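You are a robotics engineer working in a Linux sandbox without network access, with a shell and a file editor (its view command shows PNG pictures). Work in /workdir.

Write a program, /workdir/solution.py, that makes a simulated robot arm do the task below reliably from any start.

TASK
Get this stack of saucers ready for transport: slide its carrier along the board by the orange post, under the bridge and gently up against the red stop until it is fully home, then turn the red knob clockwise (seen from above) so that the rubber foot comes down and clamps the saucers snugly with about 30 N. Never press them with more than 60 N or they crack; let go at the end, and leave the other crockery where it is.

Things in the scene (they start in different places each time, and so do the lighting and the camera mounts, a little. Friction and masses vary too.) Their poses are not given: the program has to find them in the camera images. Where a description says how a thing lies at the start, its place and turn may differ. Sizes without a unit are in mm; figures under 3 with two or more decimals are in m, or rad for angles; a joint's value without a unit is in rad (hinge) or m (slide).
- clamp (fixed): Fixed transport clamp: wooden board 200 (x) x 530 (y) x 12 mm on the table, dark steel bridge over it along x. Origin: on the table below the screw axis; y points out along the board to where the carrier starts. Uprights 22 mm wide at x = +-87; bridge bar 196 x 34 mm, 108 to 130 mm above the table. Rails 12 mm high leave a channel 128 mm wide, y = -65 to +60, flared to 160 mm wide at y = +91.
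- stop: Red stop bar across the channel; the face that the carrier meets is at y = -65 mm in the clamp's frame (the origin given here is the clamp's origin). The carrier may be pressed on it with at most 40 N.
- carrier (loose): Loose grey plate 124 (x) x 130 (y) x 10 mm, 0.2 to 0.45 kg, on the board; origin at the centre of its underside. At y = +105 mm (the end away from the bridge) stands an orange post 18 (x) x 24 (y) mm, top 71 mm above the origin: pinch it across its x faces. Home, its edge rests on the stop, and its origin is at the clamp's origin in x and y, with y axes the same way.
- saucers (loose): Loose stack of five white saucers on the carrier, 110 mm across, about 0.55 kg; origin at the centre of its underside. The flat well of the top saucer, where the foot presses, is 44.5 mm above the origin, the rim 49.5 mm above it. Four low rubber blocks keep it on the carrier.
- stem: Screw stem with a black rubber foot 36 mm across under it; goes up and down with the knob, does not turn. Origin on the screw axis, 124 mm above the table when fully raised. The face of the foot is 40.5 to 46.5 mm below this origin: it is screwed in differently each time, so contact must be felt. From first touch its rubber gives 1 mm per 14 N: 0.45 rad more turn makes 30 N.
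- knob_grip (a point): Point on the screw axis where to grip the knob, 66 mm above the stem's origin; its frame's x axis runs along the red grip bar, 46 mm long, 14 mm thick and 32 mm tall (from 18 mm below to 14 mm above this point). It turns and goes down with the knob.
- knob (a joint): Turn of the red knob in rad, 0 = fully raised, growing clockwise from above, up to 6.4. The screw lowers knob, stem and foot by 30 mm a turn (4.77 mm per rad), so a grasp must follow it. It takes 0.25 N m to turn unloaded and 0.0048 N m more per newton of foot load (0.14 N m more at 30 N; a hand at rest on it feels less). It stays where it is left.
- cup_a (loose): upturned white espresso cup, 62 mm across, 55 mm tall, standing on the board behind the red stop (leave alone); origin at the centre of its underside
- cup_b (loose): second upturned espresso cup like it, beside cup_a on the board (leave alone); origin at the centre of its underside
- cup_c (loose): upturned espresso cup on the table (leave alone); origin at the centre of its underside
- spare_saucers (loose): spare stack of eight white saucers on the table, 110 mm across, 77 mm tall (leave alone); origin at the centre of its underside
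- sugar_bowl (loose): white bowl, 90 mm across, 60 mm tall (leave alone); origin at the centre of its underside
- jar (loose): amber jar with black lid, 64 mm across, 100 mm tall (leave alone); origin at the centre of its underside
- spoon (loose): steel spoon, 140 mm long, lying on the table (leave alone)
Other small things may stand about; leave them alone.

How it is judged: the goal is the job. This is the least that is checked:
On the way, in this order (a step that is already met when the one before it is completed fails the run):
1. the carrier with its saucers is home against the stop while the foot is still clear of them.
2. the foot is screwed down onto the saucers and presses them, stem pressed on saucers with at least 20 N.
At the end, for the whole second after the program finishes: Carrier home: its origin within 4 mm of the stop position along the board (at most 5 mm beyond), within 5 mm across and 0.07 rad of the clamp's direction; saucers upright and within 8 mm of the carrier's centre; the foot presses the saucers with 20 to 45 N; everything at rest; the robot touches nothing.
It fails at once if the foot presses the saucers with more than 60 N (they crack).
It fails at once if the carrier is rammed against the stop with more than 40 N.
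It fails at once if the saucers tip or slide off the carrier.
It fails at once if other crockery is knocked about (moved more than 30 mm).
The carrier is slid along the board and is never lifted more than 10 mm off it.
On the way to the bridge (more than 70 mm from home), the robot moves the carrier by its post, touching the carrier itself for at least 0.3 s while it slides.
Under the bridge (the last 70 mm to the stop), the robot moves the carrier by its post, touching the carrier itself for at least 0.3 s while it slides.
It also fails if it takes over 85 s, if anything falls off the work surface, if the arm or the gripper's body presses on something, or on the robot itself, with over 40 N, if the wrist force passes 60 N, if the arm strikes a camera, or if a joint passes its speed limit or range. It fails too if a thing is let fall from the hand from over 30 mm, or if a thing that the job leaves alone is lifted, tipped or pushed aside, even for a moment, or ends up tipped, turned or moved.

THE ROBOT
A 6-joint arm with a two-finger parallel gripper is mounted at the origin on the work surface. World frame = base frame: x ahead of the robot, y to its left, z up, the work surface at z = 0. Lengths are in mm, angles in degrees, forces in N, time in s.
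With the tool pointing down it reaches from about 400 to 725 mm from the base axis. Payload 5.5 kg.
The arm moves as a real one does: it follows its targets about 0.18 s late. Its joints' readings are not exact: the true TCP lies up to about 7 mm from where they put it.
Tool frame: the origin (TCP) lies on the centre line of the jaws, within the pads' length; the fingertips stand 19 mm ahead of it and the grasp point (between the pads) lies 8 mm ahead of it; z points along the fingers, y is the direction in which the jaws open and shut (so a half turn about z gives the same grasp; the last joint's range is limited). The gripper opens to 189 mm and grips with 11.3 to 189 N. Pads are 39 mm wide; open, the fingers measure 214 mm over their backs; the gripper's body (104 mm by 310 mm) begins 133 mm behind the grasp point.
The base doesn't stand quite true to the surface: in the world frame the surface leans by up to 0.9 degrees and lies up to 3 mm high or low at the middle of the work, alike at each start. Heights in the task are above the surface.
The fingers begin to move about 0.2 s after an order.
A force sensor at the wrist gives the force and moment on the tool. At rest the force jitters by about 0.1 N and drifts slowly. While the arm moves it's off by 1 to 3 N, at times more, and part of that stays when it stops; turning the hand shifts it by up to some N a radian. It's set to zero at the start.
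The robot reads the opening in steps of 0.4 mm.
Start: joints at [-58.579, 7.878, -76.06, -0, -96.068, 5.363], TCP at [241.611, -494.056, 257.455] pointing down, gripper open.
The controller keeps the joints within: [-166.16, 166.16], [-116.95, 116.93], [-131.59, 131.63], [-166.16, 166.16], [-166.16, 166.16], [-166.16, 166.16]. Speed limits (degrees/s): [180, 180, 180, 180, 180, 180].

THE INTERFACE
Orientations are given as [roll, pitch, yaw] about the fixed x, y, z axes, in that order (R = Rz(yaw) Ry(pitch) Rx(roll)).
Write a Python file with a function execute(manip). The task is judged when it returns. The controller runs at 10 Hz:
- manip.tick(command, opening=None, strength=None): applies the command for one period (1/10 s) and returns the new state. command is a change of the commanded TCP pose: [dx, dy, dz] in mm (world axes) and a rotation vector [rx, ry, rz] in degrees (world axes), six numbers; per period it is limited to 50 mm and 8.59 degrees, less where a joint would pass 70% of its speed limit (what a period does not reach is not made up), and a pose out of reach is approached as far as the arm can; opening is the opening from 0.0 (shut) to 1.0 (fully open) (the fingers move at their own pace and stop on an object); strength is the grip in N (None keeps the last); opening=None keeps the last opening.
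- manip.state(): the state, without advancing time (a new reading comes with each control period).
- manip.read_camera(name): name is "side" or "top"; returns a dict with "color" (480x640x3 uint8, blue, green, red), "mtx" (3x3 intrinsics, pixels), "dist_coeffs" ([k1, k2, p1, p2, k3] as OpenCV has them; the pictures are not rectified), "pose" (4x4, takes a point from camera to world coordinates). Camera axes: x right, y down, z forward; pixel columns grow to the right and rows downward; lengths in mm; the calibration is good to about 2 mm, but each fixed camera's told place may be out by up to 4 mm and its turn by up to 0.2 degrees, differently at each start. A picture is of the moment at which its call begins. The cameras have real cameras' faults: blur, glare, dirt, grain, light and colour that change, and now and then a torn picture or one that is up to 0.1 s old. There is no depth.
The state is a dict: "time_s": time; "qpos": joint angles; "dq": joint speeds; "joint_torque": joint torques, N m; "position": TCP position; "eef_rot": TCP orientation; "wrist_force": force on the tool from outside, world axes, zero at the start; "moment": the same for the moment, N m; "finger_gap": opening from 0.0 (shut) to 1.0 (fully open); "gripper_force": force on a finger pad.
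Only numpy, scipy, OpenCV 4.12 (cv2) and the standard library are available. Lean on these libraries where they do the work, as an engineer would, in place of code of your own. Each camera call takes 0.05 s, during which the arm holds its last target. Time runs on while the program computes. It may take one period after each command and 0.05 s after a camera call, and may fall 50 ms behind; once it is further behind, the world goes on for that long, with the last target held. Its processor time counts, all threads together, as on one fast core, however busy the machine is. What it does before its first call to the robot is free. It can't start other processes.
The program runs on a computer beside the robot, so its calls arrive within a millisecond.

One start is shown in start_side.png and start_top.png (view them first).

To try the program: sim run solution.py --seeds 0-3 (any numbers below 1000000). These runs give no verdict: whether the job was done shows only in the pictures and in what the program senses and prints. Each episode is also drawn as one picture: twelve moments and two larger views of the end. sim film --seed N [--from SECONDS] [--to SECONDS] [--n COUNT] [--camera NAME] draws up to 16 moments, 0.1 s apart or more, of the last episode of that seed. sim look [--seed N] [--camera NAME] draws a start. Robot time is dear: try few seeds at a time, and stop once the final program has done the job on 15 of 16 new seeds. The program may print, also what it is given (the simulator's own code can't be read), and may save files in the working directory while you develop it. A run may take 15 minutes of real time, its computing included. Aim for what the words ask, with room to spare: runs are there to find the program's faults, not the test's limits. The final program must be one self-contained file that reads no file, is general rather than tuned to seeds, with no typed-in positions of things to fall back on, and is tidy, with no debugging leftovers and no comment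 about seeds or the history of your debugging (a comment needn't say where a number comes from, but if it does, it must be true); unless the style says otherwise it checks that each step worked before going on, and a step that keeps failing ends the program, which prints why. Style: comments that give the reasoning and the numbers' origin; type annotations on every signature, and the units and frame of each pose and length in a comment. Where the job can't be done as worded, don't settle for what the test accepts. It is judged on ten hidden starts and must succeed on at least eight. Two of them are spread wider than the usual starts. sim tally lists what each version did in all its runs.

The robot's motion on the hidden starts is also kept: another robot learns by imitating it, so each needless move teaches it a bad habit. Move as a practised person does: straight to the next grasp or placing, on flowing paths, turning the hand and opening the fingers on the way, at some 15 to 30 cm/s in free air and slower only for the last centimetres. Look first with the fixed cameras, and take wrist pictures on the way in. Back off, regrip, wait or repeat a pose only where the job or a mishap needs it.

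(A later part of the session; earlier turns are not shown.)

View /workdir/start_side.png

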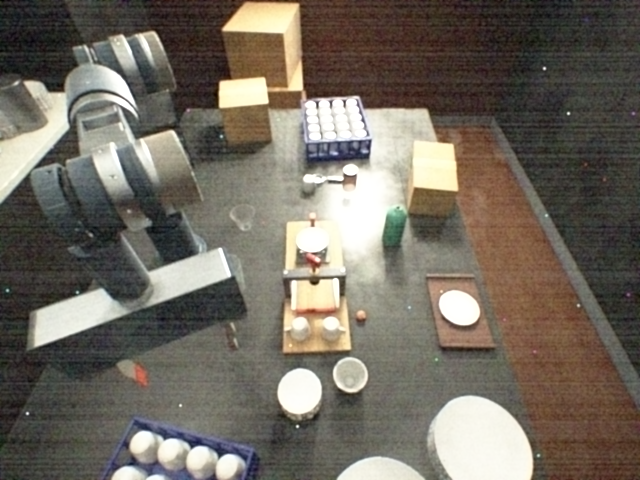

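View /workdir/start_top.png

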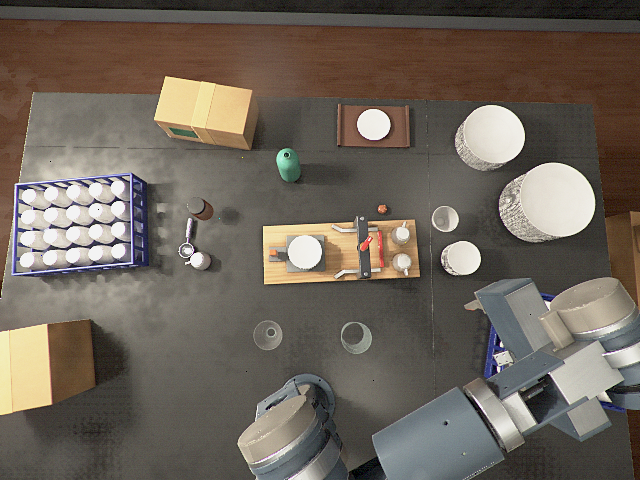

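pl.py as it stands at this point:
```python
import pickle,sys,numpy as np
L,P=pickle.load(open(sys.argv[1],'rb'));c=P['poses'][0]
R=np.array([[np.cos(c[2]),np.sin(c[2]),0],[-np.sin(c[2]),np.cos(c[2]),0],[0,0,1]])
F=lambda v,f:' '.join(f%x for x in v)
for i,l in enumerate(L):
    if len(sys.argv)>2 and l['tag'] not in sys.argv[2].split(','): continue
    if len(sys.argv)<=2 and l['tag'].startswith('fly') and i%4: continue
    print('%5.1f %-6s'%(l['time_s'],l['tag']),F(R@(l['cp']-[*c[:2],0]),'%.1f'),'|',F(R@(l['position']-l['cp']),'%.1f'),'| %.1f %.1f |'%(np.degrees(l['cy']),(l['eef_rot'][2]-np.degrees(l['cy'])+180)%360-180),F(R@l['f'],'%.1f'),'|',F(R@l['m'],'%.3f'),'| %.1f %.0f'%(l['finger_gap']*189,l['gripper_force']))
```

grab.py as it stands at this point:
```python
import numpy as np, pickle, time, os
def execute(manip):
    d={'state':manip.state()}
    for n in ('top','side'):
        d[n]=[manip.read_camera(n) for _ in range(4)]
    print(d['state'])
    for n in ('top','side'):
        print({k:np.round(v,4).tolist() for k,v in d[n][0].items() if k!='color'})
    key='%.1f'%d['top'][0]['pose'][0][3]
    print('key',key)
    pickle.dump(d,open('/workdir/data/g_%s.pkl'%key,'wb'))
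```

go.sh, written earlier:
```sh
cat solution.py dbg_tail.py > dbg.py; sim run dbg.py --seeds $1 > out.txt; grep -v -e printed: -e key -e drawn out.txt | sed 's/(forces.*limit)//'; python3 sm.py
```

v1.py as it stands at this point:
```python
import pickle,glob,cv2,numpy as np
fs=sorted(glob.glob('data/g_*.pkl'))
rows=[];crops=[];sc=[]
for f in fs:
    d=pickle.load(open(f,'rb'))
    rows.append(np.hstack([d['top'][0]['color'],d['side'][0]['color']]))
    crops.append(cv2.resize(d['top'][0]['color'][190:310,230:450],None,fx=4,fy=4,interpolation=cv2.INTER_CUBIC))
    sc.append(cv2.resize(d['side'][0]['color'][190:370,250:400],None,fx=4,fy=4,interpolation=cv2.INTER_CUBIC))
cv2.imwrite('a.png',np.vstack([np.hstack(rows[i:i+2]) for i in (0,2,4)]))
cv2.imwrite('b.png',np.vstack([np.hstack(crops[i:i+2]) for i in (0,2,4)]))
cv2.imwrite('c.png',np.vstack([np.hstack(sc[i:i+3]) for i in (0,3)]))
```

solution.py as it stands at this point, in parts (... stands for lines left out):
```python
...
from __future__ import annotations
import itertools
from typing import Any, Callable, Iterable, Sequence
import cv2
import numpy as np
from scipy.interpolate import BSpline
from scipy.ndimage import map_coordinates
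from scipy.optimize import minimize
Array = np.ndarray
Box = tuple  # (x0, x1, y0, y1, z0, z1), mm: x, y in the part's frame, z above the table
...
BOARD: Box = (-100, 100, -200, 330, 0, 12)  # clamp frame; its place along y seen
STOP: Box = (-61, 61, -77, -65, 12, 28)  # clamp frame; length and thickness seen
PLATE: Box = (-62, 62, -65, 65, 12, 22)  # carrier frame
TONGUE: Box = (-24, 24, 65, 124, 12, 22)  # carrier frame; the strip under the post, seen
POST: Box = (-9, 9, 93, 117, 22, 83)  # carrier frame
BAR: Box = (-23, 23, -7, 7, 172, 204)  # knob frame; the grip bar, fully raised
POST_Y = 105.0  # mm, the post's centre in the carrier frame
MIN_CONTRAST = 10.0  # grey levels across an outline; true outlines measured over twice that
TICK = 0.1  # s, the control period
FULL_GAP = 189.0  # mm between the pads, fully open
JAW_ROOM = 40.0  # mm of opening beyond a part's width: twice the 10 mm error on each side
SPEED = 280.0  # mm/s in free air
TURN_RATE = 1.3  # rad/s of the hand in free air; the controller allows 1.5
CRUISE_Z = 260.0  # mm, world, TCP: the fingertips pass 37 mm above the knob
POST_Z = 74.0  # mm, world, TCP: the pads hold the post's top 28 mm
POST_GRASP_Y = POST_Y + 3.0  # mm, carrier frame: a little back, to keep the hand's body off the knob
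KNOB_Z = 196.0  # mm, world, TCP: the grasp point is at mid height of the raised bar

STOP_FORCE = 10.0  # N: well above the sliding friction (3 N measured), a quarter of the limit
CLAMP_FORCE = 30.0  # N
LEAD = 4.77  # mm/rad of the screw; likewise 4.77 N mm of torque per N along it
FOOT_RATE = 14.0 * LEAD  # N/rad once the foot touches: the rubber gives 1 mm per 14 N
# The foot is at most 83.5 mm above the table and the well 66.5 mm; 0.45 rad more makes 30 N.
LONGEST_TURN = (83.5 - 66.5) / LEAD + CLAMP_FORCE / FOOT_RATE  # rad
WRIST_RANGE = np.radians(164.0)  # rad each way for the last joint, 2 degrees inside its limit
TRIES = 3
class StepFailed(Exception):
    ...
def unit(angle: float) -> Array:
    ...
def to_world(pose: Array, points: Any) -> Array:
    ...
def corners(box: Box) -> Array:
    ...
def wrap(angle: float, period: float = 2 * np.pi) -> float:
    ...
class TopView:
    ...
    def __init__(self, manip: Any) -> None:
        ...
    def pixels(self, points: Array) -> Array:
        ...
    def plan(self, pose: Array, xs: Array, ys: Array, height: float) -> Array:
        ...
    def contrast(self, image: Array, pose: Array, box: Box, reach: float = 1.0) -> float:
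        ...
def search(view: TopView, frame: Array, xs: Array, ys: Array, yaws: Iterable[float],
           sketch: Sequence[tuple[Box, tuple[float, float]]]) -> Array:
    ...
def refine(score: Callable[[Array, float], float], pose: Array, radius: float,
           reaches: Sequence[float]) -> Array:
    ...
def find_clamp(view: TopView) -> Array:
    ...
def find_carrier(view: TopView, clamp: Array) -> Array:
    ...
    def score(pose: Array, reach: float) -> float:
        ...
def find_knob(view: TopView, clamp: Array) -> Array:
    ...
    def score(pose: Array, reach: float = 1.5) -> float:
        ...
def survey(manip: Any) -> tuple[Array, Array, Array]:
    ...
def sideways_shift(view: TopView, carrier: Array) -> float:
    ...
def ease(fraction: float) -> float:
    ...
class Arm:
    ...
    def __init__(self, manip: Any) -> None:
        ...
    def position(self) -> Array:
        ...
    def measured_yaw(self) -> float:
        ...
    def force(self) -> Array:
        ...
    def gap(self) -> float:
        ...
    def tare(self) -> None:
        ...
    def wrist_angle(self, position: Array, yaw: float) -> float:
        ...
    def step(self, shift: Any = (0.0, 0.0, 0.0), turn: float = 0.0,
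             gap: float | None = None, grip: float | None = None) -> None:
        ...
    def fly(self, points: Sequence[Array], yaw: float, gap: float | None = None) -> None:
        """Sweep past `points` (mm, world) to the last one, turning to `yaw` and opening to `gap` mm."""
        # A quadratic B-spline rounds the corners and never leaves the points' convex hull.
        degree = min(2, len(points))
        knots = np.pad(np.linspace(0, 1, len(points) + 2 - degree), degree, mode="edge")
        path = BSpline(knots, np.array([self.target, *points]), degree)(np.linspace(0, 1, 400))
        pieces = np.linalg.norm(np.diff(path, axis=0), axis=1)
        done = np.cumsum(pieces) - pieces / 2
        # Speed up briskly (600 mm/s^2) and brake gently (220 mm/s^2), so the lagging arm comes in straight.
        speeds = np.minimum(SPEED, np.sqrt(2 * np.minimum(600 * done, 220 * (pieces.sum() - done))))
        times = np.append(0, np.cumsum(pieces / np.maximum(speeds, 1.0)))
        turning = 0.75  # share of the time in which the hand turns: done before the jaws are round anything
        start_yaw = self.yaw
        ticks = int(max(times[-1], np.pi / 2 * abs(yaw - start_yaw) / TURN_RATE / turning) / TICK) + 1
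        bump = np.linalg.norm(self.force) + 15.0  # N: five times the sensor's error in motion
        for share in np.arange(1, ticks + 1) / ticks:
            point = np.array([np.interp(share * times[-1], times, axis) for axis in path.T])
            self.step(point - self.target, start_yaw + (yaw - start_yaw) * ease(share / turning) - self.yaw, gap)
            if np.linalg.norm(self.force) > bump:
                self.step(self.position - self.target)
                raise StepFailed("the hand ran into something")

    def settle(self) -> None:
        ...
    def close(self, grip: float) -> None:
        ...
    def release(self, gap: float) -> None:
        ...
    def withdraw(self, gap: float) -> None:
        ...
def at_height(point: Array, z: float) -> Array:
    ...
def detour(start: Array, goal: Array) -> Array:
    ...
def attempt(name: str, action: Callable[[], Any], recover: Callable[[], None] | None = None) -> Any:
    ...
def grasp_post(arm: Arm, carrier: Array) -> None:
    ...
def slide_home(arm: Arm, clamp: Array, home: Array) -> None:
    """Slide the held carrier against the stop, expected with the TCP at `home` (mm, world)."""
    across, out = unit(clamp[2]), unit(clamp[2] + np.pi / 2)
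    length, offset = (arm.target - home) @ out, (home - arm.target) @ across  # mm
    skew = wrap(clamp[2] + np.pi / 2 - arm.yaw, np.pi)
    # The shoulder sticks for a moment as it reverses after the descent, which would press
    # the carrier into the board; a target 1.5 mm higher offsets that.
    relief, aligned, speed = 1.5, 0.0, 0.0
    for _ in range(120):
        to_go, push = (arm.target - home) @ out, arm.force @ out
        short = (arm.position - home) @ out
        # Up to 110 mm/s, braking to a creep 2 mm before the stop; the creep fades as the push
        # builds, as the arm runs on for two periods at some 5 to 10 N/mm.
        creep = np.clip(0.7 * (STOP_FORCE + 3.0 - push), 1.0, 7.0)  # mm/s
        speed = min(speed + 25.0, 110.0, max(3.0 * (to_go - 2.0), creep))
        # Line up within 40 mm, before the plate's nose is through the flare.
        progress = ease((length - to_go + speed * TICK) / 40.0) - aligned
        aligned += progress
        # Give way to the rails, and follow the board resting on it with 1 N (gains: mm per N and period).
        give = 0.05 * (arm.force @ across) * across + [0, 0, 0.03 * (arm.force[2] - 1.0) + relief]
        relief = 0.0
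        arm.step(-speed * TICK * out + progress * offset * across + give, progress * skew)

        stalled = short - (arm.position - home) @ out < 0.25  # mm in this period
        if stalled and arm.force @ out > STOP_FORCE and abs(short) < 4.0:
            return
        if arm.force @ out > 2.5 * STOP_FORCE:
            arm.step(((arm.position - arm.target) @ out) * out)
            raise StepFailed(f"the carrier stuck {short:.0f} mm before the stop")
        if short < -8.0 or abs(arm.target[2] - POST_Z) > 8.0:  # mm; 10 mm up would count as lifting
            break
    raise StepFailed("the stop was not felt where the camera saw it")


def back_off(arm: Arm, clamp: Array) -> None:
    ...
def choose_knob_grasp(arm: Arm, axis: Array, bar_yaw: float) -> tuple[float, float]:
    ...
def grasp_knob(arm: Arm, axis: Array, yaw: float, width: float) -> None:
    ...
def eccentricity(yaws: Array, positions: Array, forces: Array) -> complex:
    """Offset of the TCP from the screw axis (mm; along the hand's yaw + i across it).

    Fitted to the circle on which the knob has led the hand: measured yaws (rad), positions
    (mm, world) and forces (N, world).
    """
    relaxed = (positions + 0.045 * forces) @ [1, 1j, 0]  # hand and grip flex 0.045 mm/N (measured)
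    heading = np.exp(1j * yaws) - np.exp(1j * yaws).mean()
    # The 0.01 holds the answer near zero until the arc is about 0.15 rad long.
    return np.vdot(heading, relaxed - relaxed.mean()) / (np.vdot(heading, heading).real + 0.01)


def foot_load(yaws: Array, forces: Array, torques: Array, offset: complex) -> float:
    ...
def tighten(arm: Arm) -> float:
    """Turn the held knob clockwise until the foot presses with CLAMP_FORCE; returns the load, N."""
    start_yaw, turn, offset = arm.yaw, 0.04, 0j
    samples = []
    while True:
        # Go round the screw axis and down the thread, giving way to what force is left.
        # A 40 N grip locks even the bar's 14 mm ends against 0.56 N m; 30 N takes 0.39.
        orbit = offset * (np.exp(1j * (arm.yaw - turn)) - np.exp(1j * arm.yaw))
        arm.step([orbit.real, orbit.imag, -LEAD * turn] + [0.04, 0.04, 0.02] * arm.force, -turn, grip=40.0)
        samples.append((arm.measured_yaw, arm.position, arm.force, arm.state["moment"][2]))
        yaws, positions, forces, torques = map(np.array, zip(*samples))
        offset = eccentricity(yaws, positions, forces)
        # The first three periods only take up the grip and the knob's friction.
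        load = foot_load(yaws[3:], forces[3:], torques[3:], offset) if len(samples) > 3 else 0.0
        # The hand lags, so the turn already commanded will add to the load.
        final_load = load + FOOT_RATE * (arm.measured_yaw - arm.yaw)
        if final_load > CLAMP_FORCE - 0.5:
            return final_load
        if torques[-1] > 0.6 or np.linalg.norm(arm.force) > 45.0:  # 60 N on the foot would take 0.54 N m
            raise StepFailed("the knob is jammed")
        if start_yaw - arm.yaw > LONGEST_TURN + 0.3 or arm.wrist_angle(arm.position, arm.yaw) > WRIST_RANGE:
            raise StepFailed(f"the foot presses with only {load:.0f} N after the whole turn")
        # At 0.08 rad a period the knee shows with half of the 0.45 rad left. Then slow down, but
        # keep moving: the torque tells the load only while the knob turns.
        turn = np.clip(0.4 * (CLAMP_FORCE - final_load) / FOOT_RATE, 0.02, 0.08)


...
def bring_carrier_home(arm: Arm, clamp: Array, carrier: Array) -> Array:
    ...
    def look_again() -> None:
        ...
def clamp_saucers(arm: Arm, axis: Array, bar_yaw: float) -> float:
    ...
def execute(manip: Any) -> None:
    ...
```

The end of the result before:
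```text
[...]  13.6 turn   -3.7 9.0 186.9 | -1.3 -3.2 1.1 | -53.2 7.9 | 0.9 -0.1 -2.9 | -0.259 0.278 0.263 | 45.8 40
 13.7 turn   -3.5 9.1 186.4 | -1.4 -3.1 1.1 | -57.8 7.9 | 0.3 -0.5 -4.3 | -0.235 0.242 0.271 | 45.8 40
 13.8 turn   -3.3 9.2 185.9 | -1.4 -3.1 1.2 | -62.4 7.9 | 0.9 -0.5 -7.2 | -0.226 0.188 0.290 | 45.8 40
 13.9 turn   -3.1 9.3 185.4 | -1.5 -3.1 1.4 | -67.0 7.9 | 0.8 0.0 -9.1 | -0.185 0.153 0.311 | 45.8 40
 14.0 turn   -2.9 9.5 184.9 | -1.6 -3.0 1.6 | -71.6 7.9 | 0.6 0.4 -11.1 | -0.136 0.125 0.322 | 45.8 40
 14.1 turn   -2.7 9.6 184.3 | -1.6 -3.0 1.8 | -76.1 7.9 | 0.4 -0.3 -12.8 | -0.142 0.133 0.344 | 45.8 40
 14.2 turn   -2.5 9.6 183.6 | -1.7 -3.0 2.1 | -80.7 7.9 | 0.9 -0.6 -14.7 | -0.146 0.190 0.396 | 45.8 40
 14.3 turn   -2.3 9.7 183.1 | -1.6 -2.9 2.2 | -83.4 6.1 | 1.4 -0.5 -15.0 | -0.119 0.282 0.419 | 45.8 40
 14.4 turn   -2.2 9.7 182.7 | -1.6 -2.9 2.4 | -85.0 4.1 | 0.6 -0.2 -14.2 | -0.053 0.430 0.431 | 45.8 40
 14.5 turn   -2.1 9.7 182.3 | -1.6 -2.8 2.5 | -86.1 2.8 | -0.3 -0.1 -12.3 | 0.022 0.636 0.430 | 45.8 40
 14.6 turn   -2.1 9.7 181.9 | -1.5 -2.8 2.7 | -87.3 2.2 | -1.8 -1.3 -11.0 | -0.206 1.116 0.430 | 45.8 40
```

```bash
cd /workdir; cat > p1.py <<'EOF'
s=open('solution.py').read()
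def rep(a,b):
    global s
    assert s.count(a)==1,a
    s=s.replace(a,b)
i=s.index("    # The shoulder sticks for a moment");j=s.index("        if arm.force @ out > 2.5 * STOP_FORCE")
s=s[:i]+'''    # The shoulder sticks for a moment as it reverses after the descent, which would press the
    # carrier into the board. So the target's height is the board's level plus a passing relief.
    level, relief = arm.target[2], 2.5  # mm, world
    aligned, speed = 0.0, 0.0
    for _ in range(120):
        to_go, short = (arm.target - home) @ out, (arm.position - home) @ out  # mm
        # Up to 110 mm/s, braking to a creep 2 mm before the stop. The arm runs on for two or
        # three periods at up to 20 N/mm (measured), so 3 mm/s keeps the push to about 20 N.
        creep = np.clip(0.5 * (STOP_FORCE + 3.0 - arm.force @ out), 0.0, 3.0)  # mm/s
        speed = min(speed + 20.0, 110.0, max(3.0 * (to_go - 2.0), creep))
        # Line up within 40 mm, before the plate's nose is through the flare.
        progress = ease((length - to_go + speed * TICK) / 40.0) - aligned
        aligned += progress
        # Give way to the rails, and follow the leaning board, resting on it with 2 N.
        # The gains are in mm per N and period.
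        sideways = progress * offset + 0.05 * (arm.force @ across)
        support = arm.force[2]
        level += 0.02 * np.clip(support - 2.0, -5.0, 3.0)
        relief = relief / 2 if support < -2.5 else relief + 0.02 * max(support - 5.0, 0.0)
        arm.step(at_height(sideways * across - speed * TICK * out, level + relief - arm.target[2]),
                 progress * skew)

        stalled = short - (arm.position - home) @ out < 0.15  # mm in this period: half the creep
        if stalled and arm.force @ out > STOP_FORCE and short < 4.0:
            return
'''+s[j:]
rep("if arm.force @ out > 2.5 * STOP_FORCE:","if arm.force @ out > 25.0:  # N")
rep("STOP_FORCE = 10.0  # N: well above the sliding friction (3 N measured), a quarter of the limit","STOP_FORCE = 9.0  # N: well above the sliding friction (about 3 N measured), far below the 40 N limit")
rep("+ 15.0  # N: five times the sensor's error in motion","+ 20.0  # N: well above the sensor's error from moving and turning")
rep('''        arm.step([orbit.real, orbit.imag, -LEAD * turn] + [0.04, 0.04, 0.02] * arm.force, -turn, grip=40.0)
''','''        felt = arm.force - np.clip(arm.force, -2.0, 2.0)  # the first 2 N may be the sensor's error
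        arm.step([orbit.real, orbit.imag, -LEAD * turn] + [0.04, 0.04, 0.015] * felt, -turn, grip=40.0)
''')
rep("hand and grip flex 0.045 mm/N (measured)","the hand flexes by 0.03 to 0.06 mm/N (measured)")
rep("        if final_load > CLAMP_FORCE - 0.5:","        if final_load > CLAMP_FORCE - 0.5 and load > 0.8 * CLAMP_FORCE:")
open('solution.py','w').write(s)
EOF
python3 p1.py; bash go.sh 4-11
```

View /workdir/t.png

```text
seed 4: ran (18.53 s, 0.23 s of it while the program computed)
  peaks : {'wrist_N': 38.29, 'joint_speed': 0.41}
    Done: the carrier is home and the saucers are clamped with about 31 N.
seed 5: ran (18.24 s, 0.24 s of it while the program computed)
  peaks : {'wrist_N': 13.7, 'joint_speed': 0.48}
    Done: the carrier is home and the saucers are clamped with about 31 N.
seed 6: ran (17.75 s, 0.25 s of it while the program computed)
  peaks : {'wrist_N': 21.05, 'joint_speed': 0.29}
    Done: the carrier is home and the saucers are clamped with about 30 N.
seed 7: ran (18.04 s, 0.24 s of it while the program computed)
  peaks : {'wrist_N': 22.34, 'joint_speed': 0.27}
    Done: the carrier is home and the saucers are clamped with about 30 N.
seed 8: ran (18.03 s, 0.23 s of it while the program computed)
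  peaks : {'wrist_N': 32.62, 'joint_speed': 0.37}
    Done: the carrier is home and the saucers are clamped with about 31 N.
seed 9: ran (19.23 s, 0.23 s of it while the program computed)
  peaks : {'wrist_N': 18.35, 'joint_speed': 0.28}
    Done: the carrier is home and the saucers are clamped with about 31 N.
seed 10: ran (17.43 s, 0.23 s of it while the program computed)
  peaks : {'wrist_N': 18.93, 'joint_speed': 0.39}
    Done: the carrier is home and the saucers are clamped with about 31 N.
seed 11: ran (2.23 s, 0.47 s of it while the program computed)
  peaks : {'wrist_N': 0.05, 'joint_speed': 0.0}
    looking: no wooden board with a red stop in the top picture; trying again
    looking: no wooden board with a red stop in the top picture; trying again
    Stopped: looking failed 3 times: no wooden board with a red stop in the top picture.
8 run
4 336.19 c [ 645. -148.] -12 sh 1.0 home [ -0.6 107.6  74.6] dz 1.3 Fx 2 Fy 6 Fz -7..14 stop 12 | w 14 n 3 Fc 23 e -0.5+0.2j F 22/8 turn 2.61 q6 -151 base 0.27 slope 0.33 res 0.004 Nang 29 Ntq 31
5 344.54 c [429.  22.] -6 sh 1.5 home [ -1.2 108.6  74.9] dz 0.6 Fx 3 Fy 5 Fz -5..8 stop 13 | w 14 n 0 Fc 5 e -1.2-0.1j F 12/7 turn 2.77 q6 -147 base 0.29 slope 0.35 res 0.004 Nang 29 Ntq 31
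6 372.58 c [ 662. -244.] 8 sh 1.0 home [ -0.5 108.9  74.6] dz 1.8 Fx 2 Fy 8 Fz -6..22 stop 11 | w 46 n 0 Fc 24 e -2.2-0.4j F 14/9 turn 2.31 q6 -80 base 0.25 slope 0.34 res 0.007 Nang 29 Ntq 31
7 332.97 c [ 552. -213.] 0 sh 1.5 home [ -0.3 108.7  74.6] dz 0.6 Fx 4 Fy 6 Fz -5..20 stop 14 | w 46 n 0 Fc 24 e -2.1-0.5j F 14/6 turn 2.77 q6 -80 base 0.25 slope 0.34 res 0.007 Nang 29 Ntq 31
8 366.56 c [ 501. -116.] 8 sh 2.5 home [ -1.8 108.6  74.8] dz 0.8 Fx 8 Fy 8 Fz -5..28 stop 16 | w 14 n 0 Fc 21 e -1.9+0.3j F 30/10 turn 2.46 q6 -158 base 0.27 slope 0.34 res 0.004 Nang 29 Ntq 32
9 343.60 c [ 578. -199.] 8 sh 3.5 home [ -5.9 107.4  74.7] dz 1.4 Fx 11 Fy 8 Fz -5..13 stop 14 | w 46 n 0 Fc 13 e -1.5-0.2j F 10/10 turn 2.93 q6 -96 base 0.26 slope 0.36 res 0.005 Nang 29 Ntq 32
10 371.12 c [ 588. -248.] -10 sh 2.0 home [ -2.7 108.8  74.5] dz 0.9 Fx 3 Fy 5 Fz -4..13 stop 11 | w 14 n 0 Fc 23 e -0.2+0.3j F 19/11 turn 2.44 q6 -154 base 0.26 slope 0.36 res 0.006 Nang 29 Ntq 32
Traceback (most recent call last):
  File "/workdir/sm.py", line 4, in <module>
    L,P=pickle.load(open(f'data/r_{key}.pkl','rb'));c=P['poses'][0]
                                                      ~~~~~~~~~~^^^
TypeError: 'NoneType' object is not subscriptable
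```

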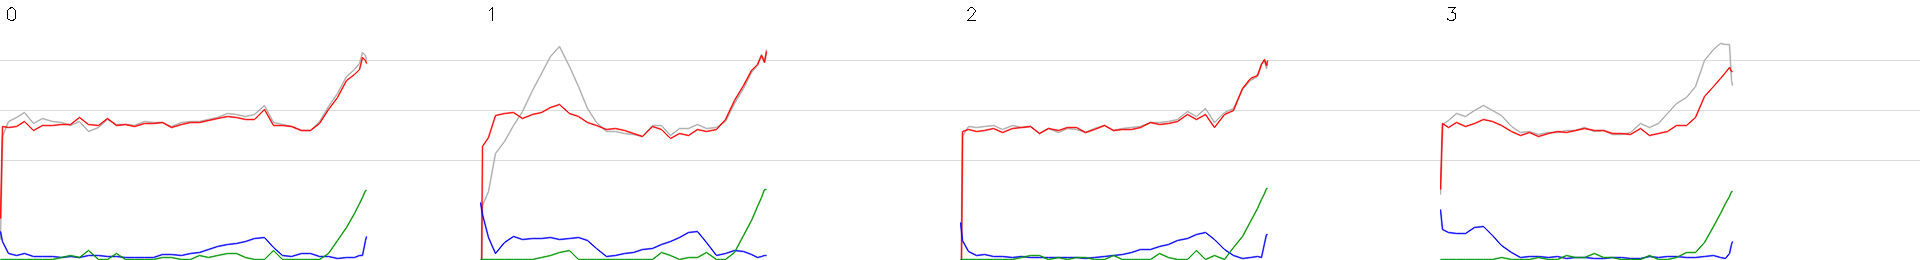

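```bash
cd /workdir; k=$(grep key out.txt | tail -1 | awk '{print $2}'); echo $k; python3 - <<E
import pickle,cv2,numpy as np,solution as V,itertools
d=pickle.load(open('data/g_$k.pkl','rb'))
class M:
    it=itertools.cycle(d['top'])
    def read_camera(s,n): return next(s.it)
v=V.TopView(M())
g=lambda a:cv2.cvtColor(np.clip(a,0,255).astype(np.uint8),cv2.COLOR_GRAY2BGR)
cv2.imwrite('a.png',np.hstack([d['top'][0]['color'],g(v.warm*2+50),g(v.red*2+50)]))
E
for k in 336.19 366.56; do python3 pl.py data/r_$k.pkl close,centre,turn | sed -n 6,24p; done
sed -i 's/^    L,P=pickle.load(open(f.data.r_{key}.pkl.,.rb.));c=P/    L,P=pickle.load(open(f"data\/r_{key}.pkl","rb"))\n    if not L: continue\n    c=P/' sm.py
cat > grab.py <<'E'
import pickle
def execute(manip):
    d={'top':[manip.read_camera('top') for _ in range(3)]}
    pickle.dump(d,open('/workdir/data/g_%.2f.pkl'%d['top'][0]['pose'][0][3],'wb'))
E
rm data/g_???.?.pkl; sim run grab.py --seeds 100-132 | tail -1
```

View /workdir/a.png

```text
342.52
 12.0 close  -0.6 -0.4 196.0 | 0.0 -0.2 0.8 | 142.6 0.0 | 0.1 0.2 0.1 | 0.003 -0.009 0.002 | 53.9 0
 12.1 close  -0.6 -0.4 196.0 | 0.0 -0.2 0.6 | 142.6 -0.0 | -0.2 -0.0 0.3 | 0.032 -0.011 -0.007 | 35.3 0
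 12.2 close  -0.6 -0.4 196.0 | 0.9 0.4 0.8 | 142.6 0.0 | 0.7 22.0 5.7 | 6.939 -0.120 -0.164 | 17.8 11
 12.3 centre 0.6 2.7 196.2 | -0.3 -2.6 0.7 | 142.6 0.0 | 2.1 27.7 5.7 | 8.290 -0.603 -0.198 | 16.7 13
 12.4 centre 0.2 2.5 196.3 | 0.2 -1.8 0.5 | 142.6 0.1 | 3.9 24.5 3.6 | 7.502 -1.229 -0.224 | 15.9 12
 12.5 centre 0.1 2.7 196.5 | 0.3 -1.3 0.4 | 142.6 0.1 | 6.2 22.5 2.7 | 6.817 -1.891 -0.221 | 14.7 12
 12.6 turn   0.2 3.5 196.3 | 0.2 -1.8 0.6 | 140.3 2.2 | 5.6 21.3 4.6 | 6.560 -1.732 -0.061 | 14.0 40
 12.7 turn   0.4 4.3 195.9 | -0.0 -2.3 0.9 | 135.7 5.6 | 5.6 16.9 -1.4 | 5.174 -1.669 0.302 | 14.0 40
 12.8 turn   0.6 4.8 195.5 | -0.2 -2.6 1.2 | 131.1 7.2 | 6.9 12.1 -20.3 | 3.597 -1.918 0.406 | 14.0 40
 12.9 turn   0.8 5.2 194.9 | -0.3 -2.8 1.7 | 126.5 7.8 | 5.9 7.8 -40.0 | 2.501 -1.876 0.512 | 14.0 40
 13.0 turn   1.0 5.5 193.9 | -0.5 -2.9 2.3 | 122.0 8.1 | 4.7 5.3 -36.4 | 1.599 -1.511 0.480 | 14.0 40
 13.1 turn   1.2 5.7 193.0 | -0.6 -2.9 2.8 | 117.4 8.1 | 3.6 3.2 -29.7 | 0.958 -0.984 0.437 | 14.0 40
 13.2 turn   1.3 5.7 192.2 | -0.7 -3.0 3.2 | 112.8 8.1 | 1.4 2.5 -24.1 | 0.569 -0.318 0.401 | 14.0 40
 13.3 turn   1.3 5.8 191.5 | -0.7 -3.0 3.5 | 108.2 8.1 | -1.0 1.8 -18.7 | 0.411 0.212 0.374 | 14.0 40
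 13.4 turn   1.4 5.8 190.9 | -0.7 -3.0 3.7 | 103.6 8.1 | -1.7 2.0 -13.7 | 0.318 0.723 0.333 | 14.0 40
 13.5 turn   1.4 5.8 190.3 | -0.7 -3.0 3.8 | 99.0 8.1 | -2.9 1.1 -8.6 | 0.261 1.149 0.301 | 14.0 40
 13.6 turn   1.3 5.8 189.9 | -0.6 -3.1 3.9 | 94.5 8.1 | -4.4 1.5 -4.0 | 0.196 1.464 0.273 | 14.0 40
 13.7 turn   1.3 5.9 189.5 | -0.6 -3.1 3.9 | 89.9 8.1 | -4.7 0.7 -0.1 | 0.196 1.701 0.273 | 14.0 40
 13.8 turn   1.1 5.9 189.1 | -0.5 -3.1 3.9 | 85.3 8.1 | -5.0 1.0 4.0 | 0.235 1.897 0.257 | 14.0 40
 12.0 close  -1.8 0.6 196.0 | 0.1 -0.1 0.8 | 150.3 0.0 | -0.4 0.1 0.0 | -0.011 0.013 0.014 | 53.9 0
 12.1 close  -1.8 0.6 196.0 | 0.1 -0.1 0.6 | 150.3 0.0 | -0.4 -0.2 0.5 | 0.010 0.003 0.003 | 35.3 0
 12.2 close  -1.8 0.6 196.0 | 0.5 -0.1 0.6 | 150.3 -0.0 | 5.2 14.9 14.5 | 5.985 -1.958 -0.137 | 15.1 11
 12.3 turn   -1.7 1.1 196.0 | 0.5 -0.4 0.6 | 148.0 2.3 | 9.8 28.3 16.2 | 8.648 -2.954 -0.202 | 14.0 40
 12.4 turn   -1.4 2.1 195.8 | 0.2 -1.5 0.7 | 143.5 5.6 | 9.0 27.1 11.1 | 8.556 -2.726 0.260 | 14.0 40
 12.5 turn   -1.1 3.2 195.6 | -0.2 -2.3 0.8 | 138.9 7.2 | 9.2 22.1 0.0 | 6.873 -2.795 0.285 | 14.0 40
 12.6 turn   -0.9 4.0 195.2 | -0.3 -2.8 0.9 | 134.3 7.8 | 6.2 13.2 0.4 | 3.933 -1.871 0.277 | 14.0 40
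 12.7 turn   -0.8 4.4 194.8 | -0.4 -2.9 0.9 | 129.7 8.0 | 4.9 5.3 0.1 | 1.493 -1.176 0.283 | 14.0 40
 12.8 turn   -0.7 4.5 194.4 | -0.4 -2.8 0.9 | 125.1 8.1 | 2.5 -0.4 1.3 | -0.337 -0.597 0.258 | 14.0 40
 12.9 turn   -0.8 4.5 194.1 | -0.5 -2.8 0.9 | 120.5 8.1 | 2.7 -0.5 0.9 | -0.373 -0.430 0.267 | 14.0 40
 13.0 turn   -0.8 4.5 193.7 | -0.6 -2.8 0.9 | 116.0 8.1 | 1.8 -1.2 1.2 | -0.454 -0.237 0.254 | 14.0 40
 13.1 turn   -0.9 4.5 193.3 | -0.6 -2.9 0.8 | 111.4 8.1 | 1.3 -1.3 2.8 | -0.492 -0.048 0.257 | 14.0 40
 13.2 turn   -1.0 4.5 192.9 | -0.6 -2.9 0.8 | 106.8 8.1 | 0.2 -1.7 4.2 | -0.494 0.124 0.249 | 14.0 40
 13.3 turn   -1.1 4.5 192.6 | -0.6 -2.9 0.8 | 102.2 8.1 | 0.4 -1.0 6.5 | -0.463 0.277 0.251 | 14.0 40
 13.4 turn   -1.3 4.6 192.3 | -0.6 -2.9 0.7 | 97.6 8.1 | -0.4 -1.3 8.7 | -0.397 0.374 0.236 | 14.0 40
 13.5 turn   -1.4 4.6 192.0 | -0.7 -2.9 0.6 | 93.0 8.1 | -0.3 -2.7 9.9 | -0.588 0.525 0.227 | 14.0 40
 13.6 turn   -1.5 4.6 191.7 | -0.7 -2.9 0.4 | 88.5 8.1 | -0.8 -2.5 11.4 | -0.709 0.650 0.215 | 14.0 40
 13.7 turn   -1.6 4.6 191.5 | -0.7 -2.9 0.3 | 83.9 8.1 | -2.0 -2.4 11.7 | -0.750 0.709 0.210 | 14.0 40
 13.8 turn   -1.8 4.7 191.2 | -0.7 -2.9 0.2 | 79.3 8.1 | -0.7 -2.5 12.3 | -0.710 0.726 0.209 | 14.0 40
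33 run
```

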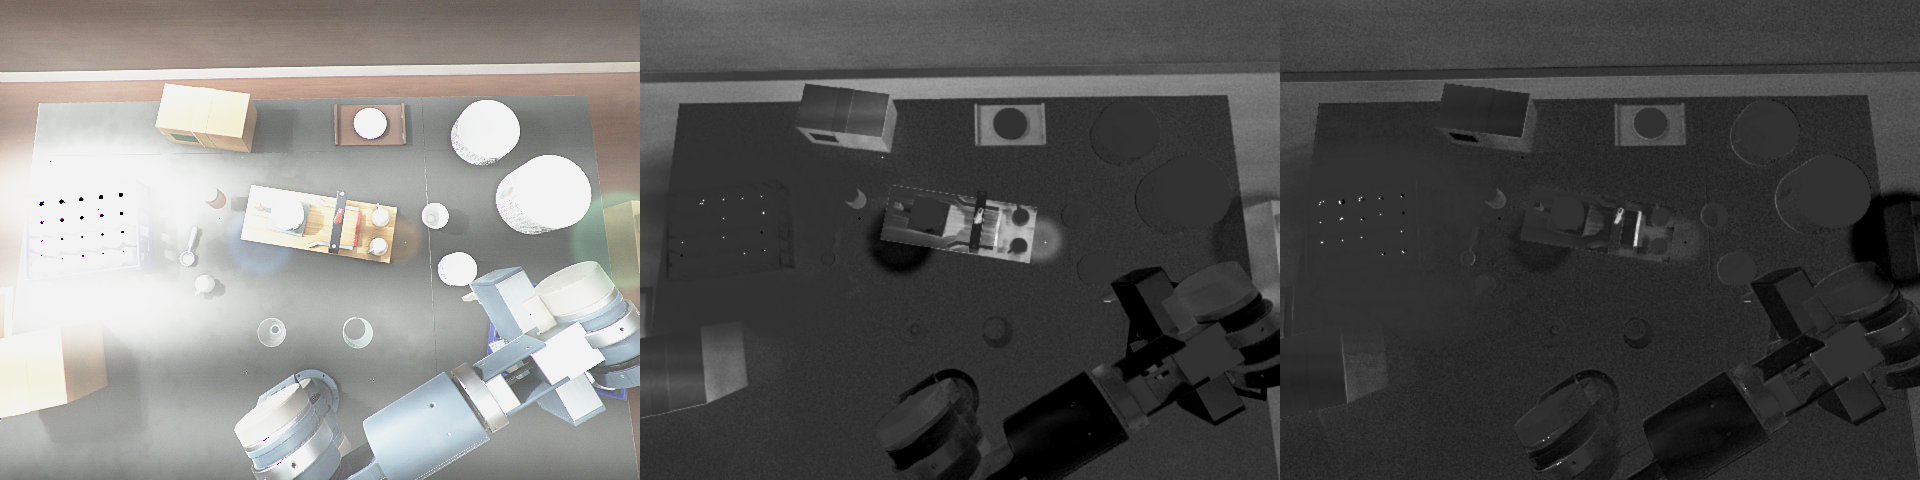

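```bash
cd /workdir; python3 - <<E
import pickle,cv2,numpy as np,glob
o=[]
for f in sorted(glob.glob('data/g_*.pkl')):
    im=pickle.load(open(f,'rb'))['top'][0]['color'][140:340,170:490].copy();cv2.putText(im,f[7:13],(3,14),0,.5,(0,255,0));o.append(im)
while len(o)%6:o.append(o[0]*0)
cv2.imwrite('a.png',np.vstack([np.hstack(o[i:i+6]) for i in range(0,len(o),6)]))
im=pickle.load(open('data/g_342.52.pkl','rb'))['top'][0]['color'][170:275,225:415]
cv2.imwrite('b.png',cv2.resize(im,None,fx=6,fy=6,interpolation=cv2.INTER_CUBIC))
E
```

View /workdir/a.png

View /workdir/b.png

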